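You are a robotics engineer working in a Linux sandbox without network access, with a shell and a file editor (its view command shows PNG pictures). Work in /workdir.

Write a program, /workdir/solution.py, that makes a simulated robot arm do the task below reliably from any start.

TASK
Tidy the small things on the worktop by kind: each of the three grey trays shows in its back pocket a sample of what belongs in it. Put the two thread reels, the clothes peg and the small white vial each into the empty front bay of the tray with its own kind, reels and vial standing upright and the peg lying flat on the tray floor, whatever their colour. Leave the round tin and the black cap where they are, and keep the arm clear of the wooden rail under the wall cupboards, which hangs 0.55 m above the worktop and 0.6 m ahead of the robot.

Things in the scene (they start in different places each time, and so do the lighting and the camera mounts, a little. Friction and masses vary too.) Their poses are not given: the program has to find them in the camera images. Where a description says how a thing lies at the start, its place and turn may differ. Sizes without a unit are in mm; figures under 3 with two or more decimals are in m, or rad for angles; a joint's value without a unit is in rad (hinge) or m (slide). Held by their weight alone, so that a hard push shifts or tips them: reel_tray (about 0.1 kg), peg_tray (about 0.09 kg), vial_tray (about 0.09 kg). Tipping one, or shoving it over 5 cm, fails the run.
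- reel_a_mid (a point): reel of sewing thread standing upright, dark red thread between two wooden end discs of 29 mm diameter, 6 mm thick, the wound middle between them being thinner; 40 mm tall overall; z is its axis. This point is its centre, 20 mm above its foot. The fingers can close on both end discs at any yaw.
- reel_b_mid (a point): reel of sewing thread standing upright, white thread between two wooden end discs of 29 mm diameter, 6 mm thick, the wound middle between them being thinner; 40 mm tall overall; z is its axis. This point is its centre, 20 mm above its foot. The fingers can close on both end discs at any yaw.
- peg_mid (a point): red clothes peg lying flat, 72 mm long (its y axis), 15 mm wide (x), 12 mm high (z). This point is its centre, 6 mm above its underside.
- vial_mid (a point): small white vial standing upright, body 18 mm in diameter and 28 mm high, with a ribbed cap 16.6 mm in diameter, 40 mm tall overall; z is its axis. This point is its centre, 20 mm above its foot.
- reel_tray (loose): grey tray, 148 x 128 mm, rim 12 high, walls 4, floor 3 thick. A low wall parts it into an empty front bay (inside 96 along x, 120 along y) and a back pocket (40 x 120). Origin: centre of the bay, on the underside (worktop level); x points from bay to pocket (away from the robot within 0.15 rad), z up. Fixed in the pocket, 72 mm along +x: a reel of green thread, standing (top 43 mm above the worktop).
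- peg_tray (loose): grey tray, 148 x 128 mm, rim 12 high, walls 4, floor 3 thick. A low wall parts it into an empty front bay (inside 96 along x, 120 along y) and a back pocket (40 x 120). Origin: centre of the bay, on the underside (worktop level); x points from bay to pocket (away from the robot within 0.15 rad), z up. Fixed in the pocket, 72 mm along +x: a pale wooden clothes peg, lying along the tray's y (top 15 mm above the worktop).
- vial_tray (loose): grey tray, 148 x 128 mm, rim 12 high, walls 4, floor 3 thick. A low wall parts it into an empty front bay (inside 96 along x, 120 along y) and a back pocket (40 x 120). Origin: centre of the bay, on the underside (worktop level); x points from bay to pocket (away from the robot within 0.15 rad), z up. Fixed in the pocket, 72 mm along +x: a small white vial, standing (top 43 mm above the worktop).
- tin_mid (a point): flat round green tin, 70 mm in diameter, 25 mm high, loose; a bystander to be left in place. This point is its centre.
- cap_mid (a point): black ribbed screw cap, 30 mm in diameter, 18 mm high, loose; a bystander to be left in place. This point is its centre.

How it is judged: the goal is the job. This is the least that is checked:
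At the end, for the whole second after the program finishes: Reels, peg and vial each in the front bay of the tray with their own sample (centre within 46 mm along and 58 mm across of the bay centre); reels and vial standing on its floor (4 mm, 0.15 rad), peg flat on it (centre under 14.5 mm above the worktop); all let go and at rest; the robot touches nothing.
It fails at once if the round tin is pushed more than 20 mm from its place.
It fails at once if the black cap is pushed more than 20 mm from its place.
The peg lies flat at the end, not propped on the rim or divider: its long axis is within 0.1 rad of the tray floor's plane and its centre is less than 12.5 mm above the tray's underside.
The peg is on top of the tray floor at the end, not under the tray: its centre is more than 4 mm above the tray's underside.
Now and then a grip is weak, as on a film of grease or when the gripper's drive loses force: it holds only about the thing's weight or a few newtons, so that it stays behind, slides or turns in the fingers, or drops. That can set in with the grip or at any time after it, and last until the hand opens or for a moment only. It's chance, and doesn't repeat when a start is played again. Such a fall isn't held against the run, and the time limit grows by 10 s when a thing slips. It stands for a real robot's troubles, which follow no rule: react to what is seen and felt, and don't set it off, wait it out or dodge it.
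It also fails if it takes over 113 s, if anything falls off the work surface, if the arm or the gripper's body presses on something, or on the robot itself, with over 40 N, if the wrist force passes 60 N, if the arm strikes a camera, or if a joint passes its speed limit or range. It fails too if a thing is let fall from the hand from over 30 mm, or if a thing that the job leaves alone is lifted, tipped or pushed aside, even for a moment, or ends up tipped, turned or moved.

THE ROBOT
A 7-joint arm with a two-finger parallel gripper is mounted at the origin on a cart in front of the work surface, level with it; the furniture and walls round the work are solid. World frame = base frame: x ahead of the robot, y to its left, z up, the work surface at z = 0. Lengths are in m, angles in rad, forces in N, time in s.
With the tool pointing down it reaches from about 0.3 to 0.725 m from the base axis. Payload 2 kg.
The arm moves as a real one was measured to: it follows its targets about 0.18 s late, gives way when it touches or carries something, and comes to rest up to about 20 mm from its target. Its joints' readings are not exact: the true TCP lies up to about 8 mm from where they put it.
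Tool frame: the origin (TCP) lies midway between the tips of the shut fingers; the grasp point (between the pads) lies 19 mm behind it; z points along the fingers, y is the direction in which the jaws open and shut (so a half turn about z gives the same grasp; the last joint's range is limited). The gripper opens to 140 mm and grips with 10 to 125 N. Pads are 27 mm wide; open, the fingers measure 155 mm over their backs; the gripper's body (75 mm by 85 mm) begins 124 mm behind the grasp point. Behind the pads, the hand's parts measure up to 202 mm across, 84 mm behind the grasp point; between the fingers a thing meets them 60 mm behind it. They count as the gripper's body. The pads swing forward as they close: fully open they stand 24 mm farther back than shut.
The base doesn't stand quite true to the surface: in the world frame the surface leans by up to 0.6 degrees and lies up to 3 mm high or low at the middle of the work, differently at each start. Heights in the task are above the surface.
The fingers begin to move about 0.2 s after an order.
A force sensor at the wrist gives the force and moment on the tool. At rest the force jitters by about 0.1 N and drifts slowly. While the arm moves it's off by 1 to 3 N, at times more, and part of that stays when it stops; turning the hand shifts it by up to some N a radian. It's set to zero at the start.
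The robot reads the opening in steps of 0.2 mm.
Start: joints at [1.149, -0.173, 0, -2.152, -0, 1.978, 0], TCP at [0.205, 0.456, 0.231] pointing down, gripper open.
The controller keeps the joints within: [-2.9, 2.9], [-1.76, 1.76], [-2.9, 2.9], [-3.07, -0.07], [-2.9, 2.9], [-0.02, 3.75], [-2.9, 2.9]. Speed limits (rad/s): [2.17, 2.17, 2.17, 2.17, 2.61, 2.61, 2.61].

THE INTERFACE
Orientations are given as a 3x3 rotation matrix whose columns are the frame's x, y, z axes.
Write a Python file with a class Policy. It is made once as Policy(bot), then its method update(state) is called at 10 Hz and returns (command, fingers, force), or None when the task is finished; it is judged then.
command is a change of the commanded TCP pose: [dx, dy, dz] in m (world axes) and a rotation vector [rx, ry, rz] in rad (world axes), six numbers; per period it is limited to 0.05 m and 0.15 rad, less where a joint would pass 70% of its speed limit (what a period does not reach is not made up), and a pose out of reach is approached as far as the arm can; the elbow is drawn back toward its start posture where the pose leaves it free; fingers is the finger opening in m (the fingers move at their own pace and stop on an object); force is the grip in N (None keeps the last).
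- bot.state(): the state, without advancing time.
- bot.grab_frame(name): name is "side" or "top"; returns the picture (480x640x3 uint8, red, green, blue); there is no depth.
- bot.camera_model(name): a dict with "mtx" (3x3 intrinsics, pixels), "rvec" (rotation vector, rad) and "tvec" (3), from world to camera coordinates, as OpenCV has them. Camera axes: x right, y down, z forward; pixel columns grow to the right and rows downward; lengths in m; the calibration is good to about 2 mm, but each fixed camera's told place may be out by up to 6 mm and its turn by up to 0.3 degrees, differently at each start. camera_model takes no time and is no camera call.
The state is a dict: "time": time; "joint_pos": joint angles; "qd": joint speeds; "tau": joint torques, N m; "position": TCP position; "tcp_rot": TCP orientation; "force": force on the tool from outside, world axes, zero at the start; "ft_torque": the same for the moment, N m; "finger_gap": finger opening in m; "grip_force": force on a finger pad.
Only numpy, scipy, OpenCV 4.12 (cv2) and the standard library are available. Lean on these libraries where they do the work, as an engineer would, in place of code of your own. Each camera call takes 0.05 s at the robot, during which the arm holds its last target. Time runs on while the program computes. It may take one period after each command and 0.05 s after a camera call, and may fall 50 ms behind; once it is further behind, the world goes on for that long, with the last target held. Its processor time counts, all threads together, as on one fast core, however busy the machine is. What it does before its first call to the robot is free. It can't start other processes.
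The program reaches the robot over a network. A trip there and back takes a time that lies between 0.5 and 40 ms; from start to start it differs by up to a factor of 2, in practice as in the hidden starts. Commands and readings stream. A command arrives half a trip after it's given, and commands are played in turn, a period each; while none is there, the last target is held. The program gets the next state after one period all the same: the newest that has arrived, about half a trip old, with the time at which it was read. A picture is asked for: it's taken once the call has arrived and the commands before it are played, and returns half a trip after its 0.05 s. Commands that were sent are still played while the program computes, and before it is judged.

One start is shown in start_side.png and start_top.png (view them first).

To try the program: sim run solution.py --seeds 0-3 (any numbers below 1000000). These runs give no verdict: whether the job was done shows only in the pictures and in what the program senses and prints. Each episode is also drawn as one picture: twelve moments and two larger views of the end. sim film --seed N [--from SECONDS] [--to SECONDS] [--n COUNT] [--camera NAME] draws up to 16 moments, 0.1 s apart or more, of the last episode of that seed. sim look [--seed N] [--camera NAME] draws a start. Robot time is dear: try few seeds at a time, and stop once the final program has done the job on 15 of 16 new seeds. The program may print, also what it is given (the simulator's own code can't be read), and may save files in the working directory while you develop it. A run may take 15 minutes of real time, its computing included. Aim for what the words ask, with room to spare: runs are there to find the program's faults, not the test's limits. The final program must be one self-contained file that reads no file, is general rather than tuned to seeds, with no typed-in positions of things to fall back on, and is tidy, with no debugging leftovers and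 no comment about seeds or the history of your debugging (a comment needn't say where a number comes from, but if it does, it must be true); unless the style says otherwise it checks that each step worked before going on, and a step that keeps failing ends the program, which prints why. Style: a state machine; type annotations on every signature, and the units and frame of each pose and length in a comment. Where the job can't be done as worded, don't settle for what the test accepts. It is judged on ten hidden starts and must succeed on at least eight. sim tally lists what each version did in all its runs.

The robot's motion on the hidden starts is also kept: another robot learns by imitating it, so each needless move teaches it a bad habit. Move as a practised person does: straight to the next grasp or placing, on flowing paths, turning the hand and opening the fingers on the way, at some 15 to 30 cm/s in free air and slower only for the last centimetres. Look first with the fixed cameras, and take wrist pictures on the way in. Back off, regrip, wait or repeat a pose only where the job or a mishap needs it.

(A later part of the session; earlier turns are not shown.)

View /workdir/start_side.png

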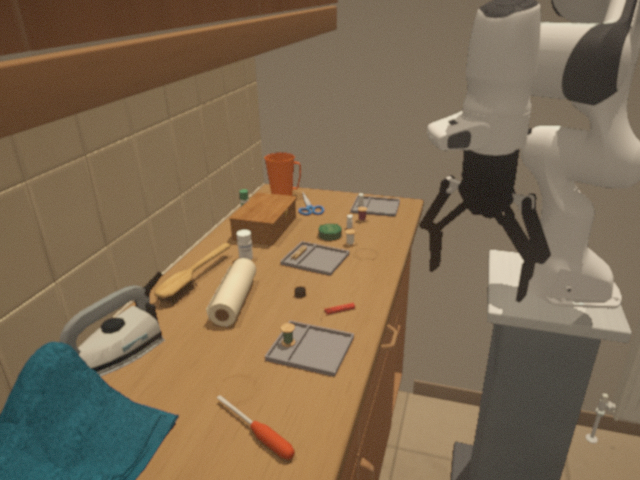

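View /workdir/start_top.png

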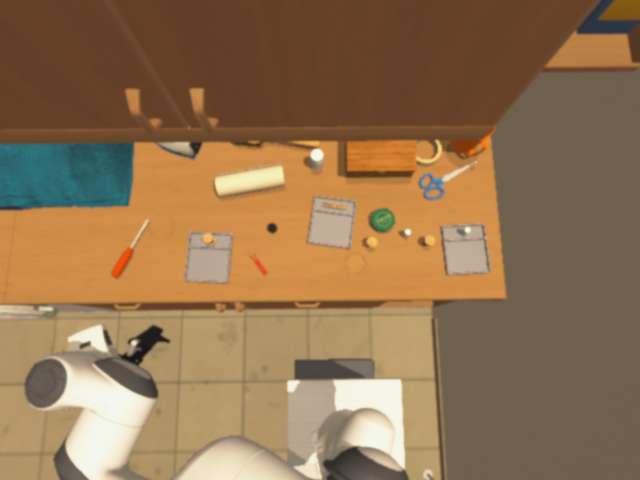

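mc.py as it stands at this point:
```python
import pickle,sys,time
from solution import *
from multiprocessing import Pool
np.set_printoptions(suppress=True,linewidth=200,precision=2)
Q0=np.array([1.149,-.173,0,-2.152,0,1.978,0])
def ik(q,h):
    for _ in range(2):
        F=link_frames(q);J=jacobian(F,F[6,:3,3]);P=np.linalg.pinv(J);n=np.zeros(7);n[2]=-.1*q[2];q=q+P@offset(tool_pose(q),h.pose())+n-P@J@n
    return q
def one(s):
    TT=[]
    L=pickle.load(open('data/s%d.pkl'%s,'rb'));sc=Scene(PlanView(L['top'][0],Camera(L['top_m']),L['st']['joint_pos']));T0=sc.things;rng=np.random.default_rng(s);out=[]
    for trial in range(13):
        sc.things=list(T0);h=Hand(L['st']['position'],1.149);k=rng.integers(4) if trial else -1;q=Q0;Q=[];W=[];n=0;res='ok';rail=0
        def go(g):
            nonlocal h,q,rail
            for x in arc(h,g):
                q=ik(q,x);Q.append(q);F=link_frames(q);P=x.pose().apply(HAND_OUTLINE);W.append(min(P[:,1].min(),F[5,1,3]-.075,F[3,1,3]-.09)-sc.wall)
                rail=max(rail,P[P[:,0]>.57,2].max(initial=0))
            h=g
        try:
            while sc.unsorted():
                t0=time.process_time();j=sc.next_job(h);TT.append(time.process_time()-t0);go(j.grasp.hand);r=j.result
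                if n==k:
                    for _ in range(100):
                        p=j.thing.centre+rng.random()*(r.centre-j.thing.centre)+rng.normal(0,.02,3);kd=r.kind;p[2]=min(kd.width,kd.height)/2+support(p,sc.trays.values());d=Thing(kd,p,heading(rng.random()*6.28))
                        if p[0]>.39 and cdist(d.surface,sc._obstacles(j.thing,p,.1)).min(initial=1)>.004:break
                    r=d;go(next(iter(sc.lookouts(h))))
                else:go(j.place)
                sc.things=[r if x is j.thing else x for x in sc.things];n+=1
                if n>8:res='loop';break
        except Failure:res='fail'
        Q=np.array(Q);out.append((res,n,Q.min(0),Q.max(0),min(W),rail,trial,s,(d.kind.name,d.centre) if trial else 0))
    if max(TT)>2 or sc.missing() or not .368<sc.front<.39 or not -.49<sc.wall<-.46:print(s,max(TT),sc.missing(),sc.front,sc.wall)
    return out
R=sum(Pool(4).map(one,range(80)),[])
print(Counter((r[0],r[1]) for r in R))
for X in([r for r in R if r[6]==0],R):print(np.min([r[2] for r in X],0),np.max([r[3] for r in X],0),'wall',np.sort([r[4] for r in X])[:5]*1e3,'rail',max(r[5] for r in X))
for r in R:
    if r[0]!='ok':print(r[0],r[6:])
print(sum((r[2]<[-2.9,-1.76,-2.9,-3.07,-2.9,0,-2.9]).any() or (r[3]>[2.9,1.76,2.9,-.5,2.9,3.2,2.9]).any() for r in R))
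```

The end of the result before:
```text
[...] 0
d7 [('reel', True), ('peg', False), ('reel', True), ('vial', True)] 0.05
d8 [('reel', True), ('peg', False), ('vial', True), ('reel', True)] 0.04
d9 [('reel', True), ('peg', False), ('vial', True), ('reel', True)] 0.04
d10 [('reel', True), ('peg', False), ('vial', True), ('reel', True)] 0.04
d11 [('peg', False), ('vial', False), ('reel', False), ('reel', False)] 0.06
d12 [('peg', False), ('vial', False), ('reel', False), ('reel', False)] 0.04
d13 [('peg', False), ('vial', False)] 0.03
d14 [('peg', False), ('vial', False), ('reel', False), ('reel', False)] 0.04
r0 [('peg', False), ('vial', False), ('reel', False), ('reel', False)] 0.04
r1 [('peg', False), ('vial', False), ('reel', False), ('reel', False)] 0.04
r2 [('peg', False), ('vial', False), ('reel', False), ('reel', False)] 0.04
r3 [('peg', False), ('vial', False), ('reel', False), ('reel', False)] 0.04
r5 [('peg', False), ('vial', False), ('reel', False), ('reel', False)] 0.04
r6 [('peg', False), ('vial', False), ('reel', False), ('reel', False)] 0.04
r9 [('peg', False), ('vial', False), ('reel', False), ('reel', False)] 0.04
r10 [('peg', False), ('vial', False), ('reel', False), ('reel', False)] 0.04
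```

```bash
cd /workdir; python3 - <<'E'
s=open('mc.py').read()
s=s.replace("sc.front,sc.wall)","sc.front,sc.wall,flush=True)")
s=s.replace("except Failure:res='fail'","""except Failure:
            res='fail';t=sc.unsorted()[0];G=sc._grasps(plain_grasps(t),t,h);sp=sc._open_spots(t);P=sc._placings(t,t,G[0],sp,[]) if G else []
            RG=[(j,g) for j in P for g in sc._grasps(righting_grasps(j.result),t,sc.lookouts(j.place)[0])] if t.toppled() else [];RJ=[(j,g) for j,g in RG if joints_allow(sc.lookouts(j.place)[0],g.hand)]
            print(s,t.kind.name,t.toppled(),'tray',sc.trays[t.kind].pos[:2],'grasps',len(G),'spots',len(sp),'lay',len(P),'right',len(RG),len(RJ),'place',sum(len(sc._placings(j.result,t,g,sc._bay_spots(t),[])) for j,g in RJ),flush=True)""")
s=s.replace("    if r[0]!='ok':print(r[0],r[6:])","    if r[0]=='loop':print(r[0],r[6:])")
open('mc.py','w').write(s)
E
OMP_NUM_THREADS=1 OPENBLAS_NUM_THREADS=1 python3 mc.py
```

```text
15 reel False tray [0.49 0.35] grasps 34 spots 3 lay 52 right 0 0 place 0
0 vial False tray [0.49 0.49] grasps 32 spots 3 lay 51 right 0 0 place 0
15 reel False tray [0.49 0.35] grasps 34 spots 3 lay 52 right 0 0 place 0
0 vial False tray [0.49 0.49] grasps 8 spots 3 lay 51 right 0 0 place 0
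15 0.11236778399999992 [] 0.35400000000000004 -0.46799999999999997
10 0.2430229380000002 [] 0.35600000000000004 -0.47
0 0.09744673799999992 [] 0.36200000000000004 -0.474
6 0.14330989699999996 [] 0.35800000000000004 -0.478
1 0.13441035000000046 [] 0.35600000000000004 -0.46399999999999997
11 0.1329745579999999 [] 0.34400000000000003 -0.472
2 peg False tray [ 0.46 -0.02] grasps 16 spots 2 lay 35 right 0 0 place 0
7 reel True tray [ 0.48 -0.37] grasps 0 spots 3 lay 0 right 0 0 place 0
17 0.22083464299999989 [] 0.35600000000000004 -0.46799999999999997
12 peg False tray [0.55 0.1 ] grasps 16 spots 3 lay 52 right 0 0 place 0
2 0.2500555010000003 [] 0.36000000000000004 -0.47
8 0.27177657300000035 [] 0.35200000000000004 -0.478
3 0.17110176499999952 [] 0.35800000000000004 -0.478
13 0.146490447999998 [] 0.36200000000000004 -0.472
9 peg False tray [0.58 0.03] grasps 17 spots 3 lay 51 right 0 0 place 0
4 reel False tray [0.48 0.34] grasps 34 spots 3 lay 52 right 0 0 place 0
4 reel False tray [0.48 0.34] grasps 34 spots 3 lay 52 right 0 0 place 0
18 3.568274571 [] 0.35000000000000003 -0.46599999999999997
9 0.10204227899999907 [] 0.35800000000000004 -0.472
14 0.12868635499999925 [] 0.34800000000000003 -0.46799999999999997
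4 0.19554675900000262 [] 0.36600000000000005 -0.472
30 peg False tray [0.45 0.43] grasps 16 spots 3 lay 51 right 0 0 place 0
19 0.15363337600000193 [] 0.35600000000000004 -0.46399999999999997
20 0.19831633499999768 [] 0.35600000000000004 -0.484
25 peg False tray [ 0.49 -0.  ] grasps 0 spots 3 lay 0 right 0 0 place 0
25 0.17567141300000344 [] 0.34600000000000003 -0.474
30 peg False tray [0.45 0.43] grasps 16 spots 3 lay 51 right 0 0 place 0
30 0.1330045439999985 [] 0.34400000000000003 -0.476
35 0.12844550999999882 [] 0.35800000000000004 -0.474
21 peg False tray [0.46 0.45] grasps 5 spots 3 lay 53 right 0 0 place 0
26 0.16194841100000446 [] 0.34800000000000003 -0.47
31 peg False tray [0.61 0.06] grasps 16 spots 3 lay 51 right 0 0 place 0
31 peg False tray [0.61 0.06] grasps 16 spots 3 lay 51 right 0 0 place 0
31 peg False tray [0.61 0.06] grasps 16 spots 3 lay 51 right 0 0 place 0
22 0.08910174499999357 [] 0.36400000000000005 -0.478
27 0.15810373299999725 [] 0.36000000000000004 -0.476
36 0.15810070099999507 [] 0.34800000000000003 -0.478
28 0.06128237200000086 [] 0.35000000000000003 -0.46799999999999997
23 0.13232694299999537 [] 0.35600000000000004 -0.478
24 reel False tray [0.51 0.43] grasps 34 spots 3 lay 51 right 0 0 place 0
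37 0.19598078399999963 [] 0.36600000000000005 -0.472
29 0.1431570919999956 [] 0.35600000000000004 -0.472
24 0.11561300400000363 [] 0.36600000000000005 -0.46399999999999997
33 0.26964333600000145 [] 0.36000000000000004 -0.476
38 0.15325514999999967 [] 0.36000000000000004 -0.472
40 0.1446085979999978 [] 0.34400000000000003 -0.48
45 0.26394699800000154 [] 0.36000000000000004 -0.478
34 0.16734509999999858 [] 0.36200000000000004 -0.48
39 0.1489805459999971 [] 0.36000000000000004 -0.476
55 peg False tray [0.47 0.43] grasps 17 spots 3 lay 51 right 0 0 place 0
46 peg False tray [ 0.6  -0.05] grasps 11 spots 3 lay 51 right 0 0 place 0
46 0.19910853000000373 [] 0.35400000000000004 -0.478
41 0.2366642339999956 [] 0.34600000000000003 -0.474
55 peg False tray [0.47 0.43] grasps 17 spots 3 lay 51 right 0 0 place 0
50 0.11204914399999666 [] 0.35400000000000004 -0.474
55 0.08048927000000106 [] 0.36600000000000005 -0.474
42 peg False tray [0.49 0.01] grasps 17 spots 3 lay 52 right 0 0 place 0
47 0.12605239399999846 [] 0.35800000000000004 -0.47
42 peg False tray [0.49 0.01] grasps 17 spots 3 lay 52 right 0 0 place 0
42 0.19374210299999817 [] 0.35400000000000004 -0.48
51 0.11382054900000327 [] 0.35600000000000004 -0.472
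48 peg False tray [ 0.46 -0.37] grasps 17 spots 3 lay 51 right 0 0 place 0
56 0.12838652499999625 [] 0.36000000000000004 -0.482
43 peg False tray [0.49 0.46] grasps 17 spots 3 lay 52 right 0 0 place 0
43 peg False tray [0.49 0.46] grasps 17 spots 3 lay 52 right 0 0 place 0
57 peg False tray [ 0.55 -0.33] grasps 16 spots 3 lay 52 right 0 0 place 0
57 peg False tray [ 0.55 -0.33] grasps 16 spots 3 lay 52 right 0 0 place 0
57 peg False tray [ 0.55 -0.33] grasps 16 spots 3 lay 52 right 0 0 place 0
52 0.08094395100000185 [] 0.35600000000000004 -0.476
43 peg False tray [0.49 0.46] grasps 17 spots 3 lay 52 right 0 0 place 0
57 peg False tray [ 0.55 -0.33] grasps 16 spots 3 lay 52 right 0 0 place 0
43 0.2392510769999916 [] 0.36200000000000004 -0.474
57 peg False tray [ 0.55 -0.33] grasps 16 spots 3 lay 52 right 0 0 place 0
57 0.19926219200000617 [] 0.35400000000000004 -0.472
58 vial True tray [ 0.45 -0.37] grasps 0 spots 3 lay 0 right 0 0 place 0
53 0.1013049929999994 [] 0.35200000000000004 -0.478
58 0.08008531400000152 [] 0.36200000000000004 -0.472
44 0.12974921599999334 [] 0.36400000000000005 -0.474
48 vial True tray [0.46 0.08] grasps 16 spots 3 lay 52 right 43 22 place 198
59 reel False tray [ 0.54 -0.04] grasps 32 spots 3 lay 51 right 0 0 place 0
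59 reel False tray [ 0.54 -0.04] grasps 32 spots 3 lay 51 right 0 0 place 0
48 2.724646211999996 [] 0.36200000000000004 -0.478
54 0.11253345299999751 [] 0.36200000000000004 -0.478
60 0.10381212299999731 [] 0.36600000000000005 -0.472
59 0.14003785700001004 [] 0.35400000000000004 -0.484
49 peg False tray [0.49 0.4 ] grasps 16 spots 2 lay 35 right 0 0 place 0
49 0.18333096300000307 [] 0.35600000000000004 -0.474
75 vial False tray [0.54 0.43] grasps 34 spots 3 lay 51 right 0 0 place 0
65 peg False tray [0.46 0.49] grasps 16 spots 3 lay 51 right 0 0 place 0
70 0.19235626999999056 ['reel'] 0.35000000000000003 -0.46599999999999997
61 0.16330380399999456 [] 0.35800000000000004 -0.474
65 0.19887587700000608 [] 0.35800000000000004 -0.474
75 0.14620362799999498 [] 0.35000000000000003 -0.46799999999999997
71 0.10823399600000982 [] 0.34600000000000003 -0.474
66 0.09910426300000097 [] 0.35600000000000004 -0.474
62 0.1928944879999932 [] 0.35400000000000004 -0.474
72 reel False tray [0.52 0.34] grasps 34 spots 3 lay 53 right 0 0 place 0
76 0.08812975300000403 [] 0.36200000000000004 -0.46599999999999997
72 reel False tray [0.52 0.34] grasps 34 spots 3 lay 53 right 0 0 place 0
63 peg False tray [0.44 0.41] grasps 17 spots 3 lay 51 right 0 0 place 0
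72 reel False tray [0.52 0.34] grasps 10 spots 3 lay 53 right 0 0 place 0
72 0.09242295199999262 [] 0.36200000000000004 -0.476
63 0.08789455599999485 [] 0.35200000000000004 -0.484
73 peg False tray [0.45 0.33] grasps 17 spots 3 lay 53 right 0 0 place 0
77 0.18326014299999827 [] 0.36000000000000004 -0.47
73 peg False tray [0.45 0.33] grasps 17 spots 3 lay 53 right 0 0 place 0
68 0.08880779000000416 [] 0.36600000000000005 -0.47
73 peg False tray [0.45 0.33] grasps 17 spots 3 lay 51 right 0 0 place 0
73 0.7417635790000077 [] 0.34800000000000003 -0.48
69 0.09867380300001116 [] 0.36200000000000004 -0.474
74 0.09380963300000644 [] 0.34400000000000003 -0.488
79 peg False tray [0.52 0.28] grasps 16 spots 3 lay 52 right 0 0 place 0
79 0.11661897800000531 [] 0.34800000000000003 -0.47
Counter({('ok', 5): 451, ('ok', 6): 428, ('ok', 4): 108, ('fail', 4): 15, ('fail', 5): 12, ('fail', 2): 10, ('fail', 3): 10, ('ok', 3): 5, ('ok', 7): 1})
[-0.77 -0.61 -0.43 -2.86 -0.23  1.99 -2.21] [ 1.15  0.75  0.27 -1.39  0.13  2.64  2.21] wall [20.18 21.45 21.73 22.02 22.35] rail 0.5204551058075908
[-0.88 -0.61 -0.94 -2.97 -2.05  1.2  -2.56] [ 1.2   1.    0.66 -0.9   2.2   2.93  2.58] wall [18.48 19.1  19.4  19.99 20.11] rail 0.5204551058075908
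0
```

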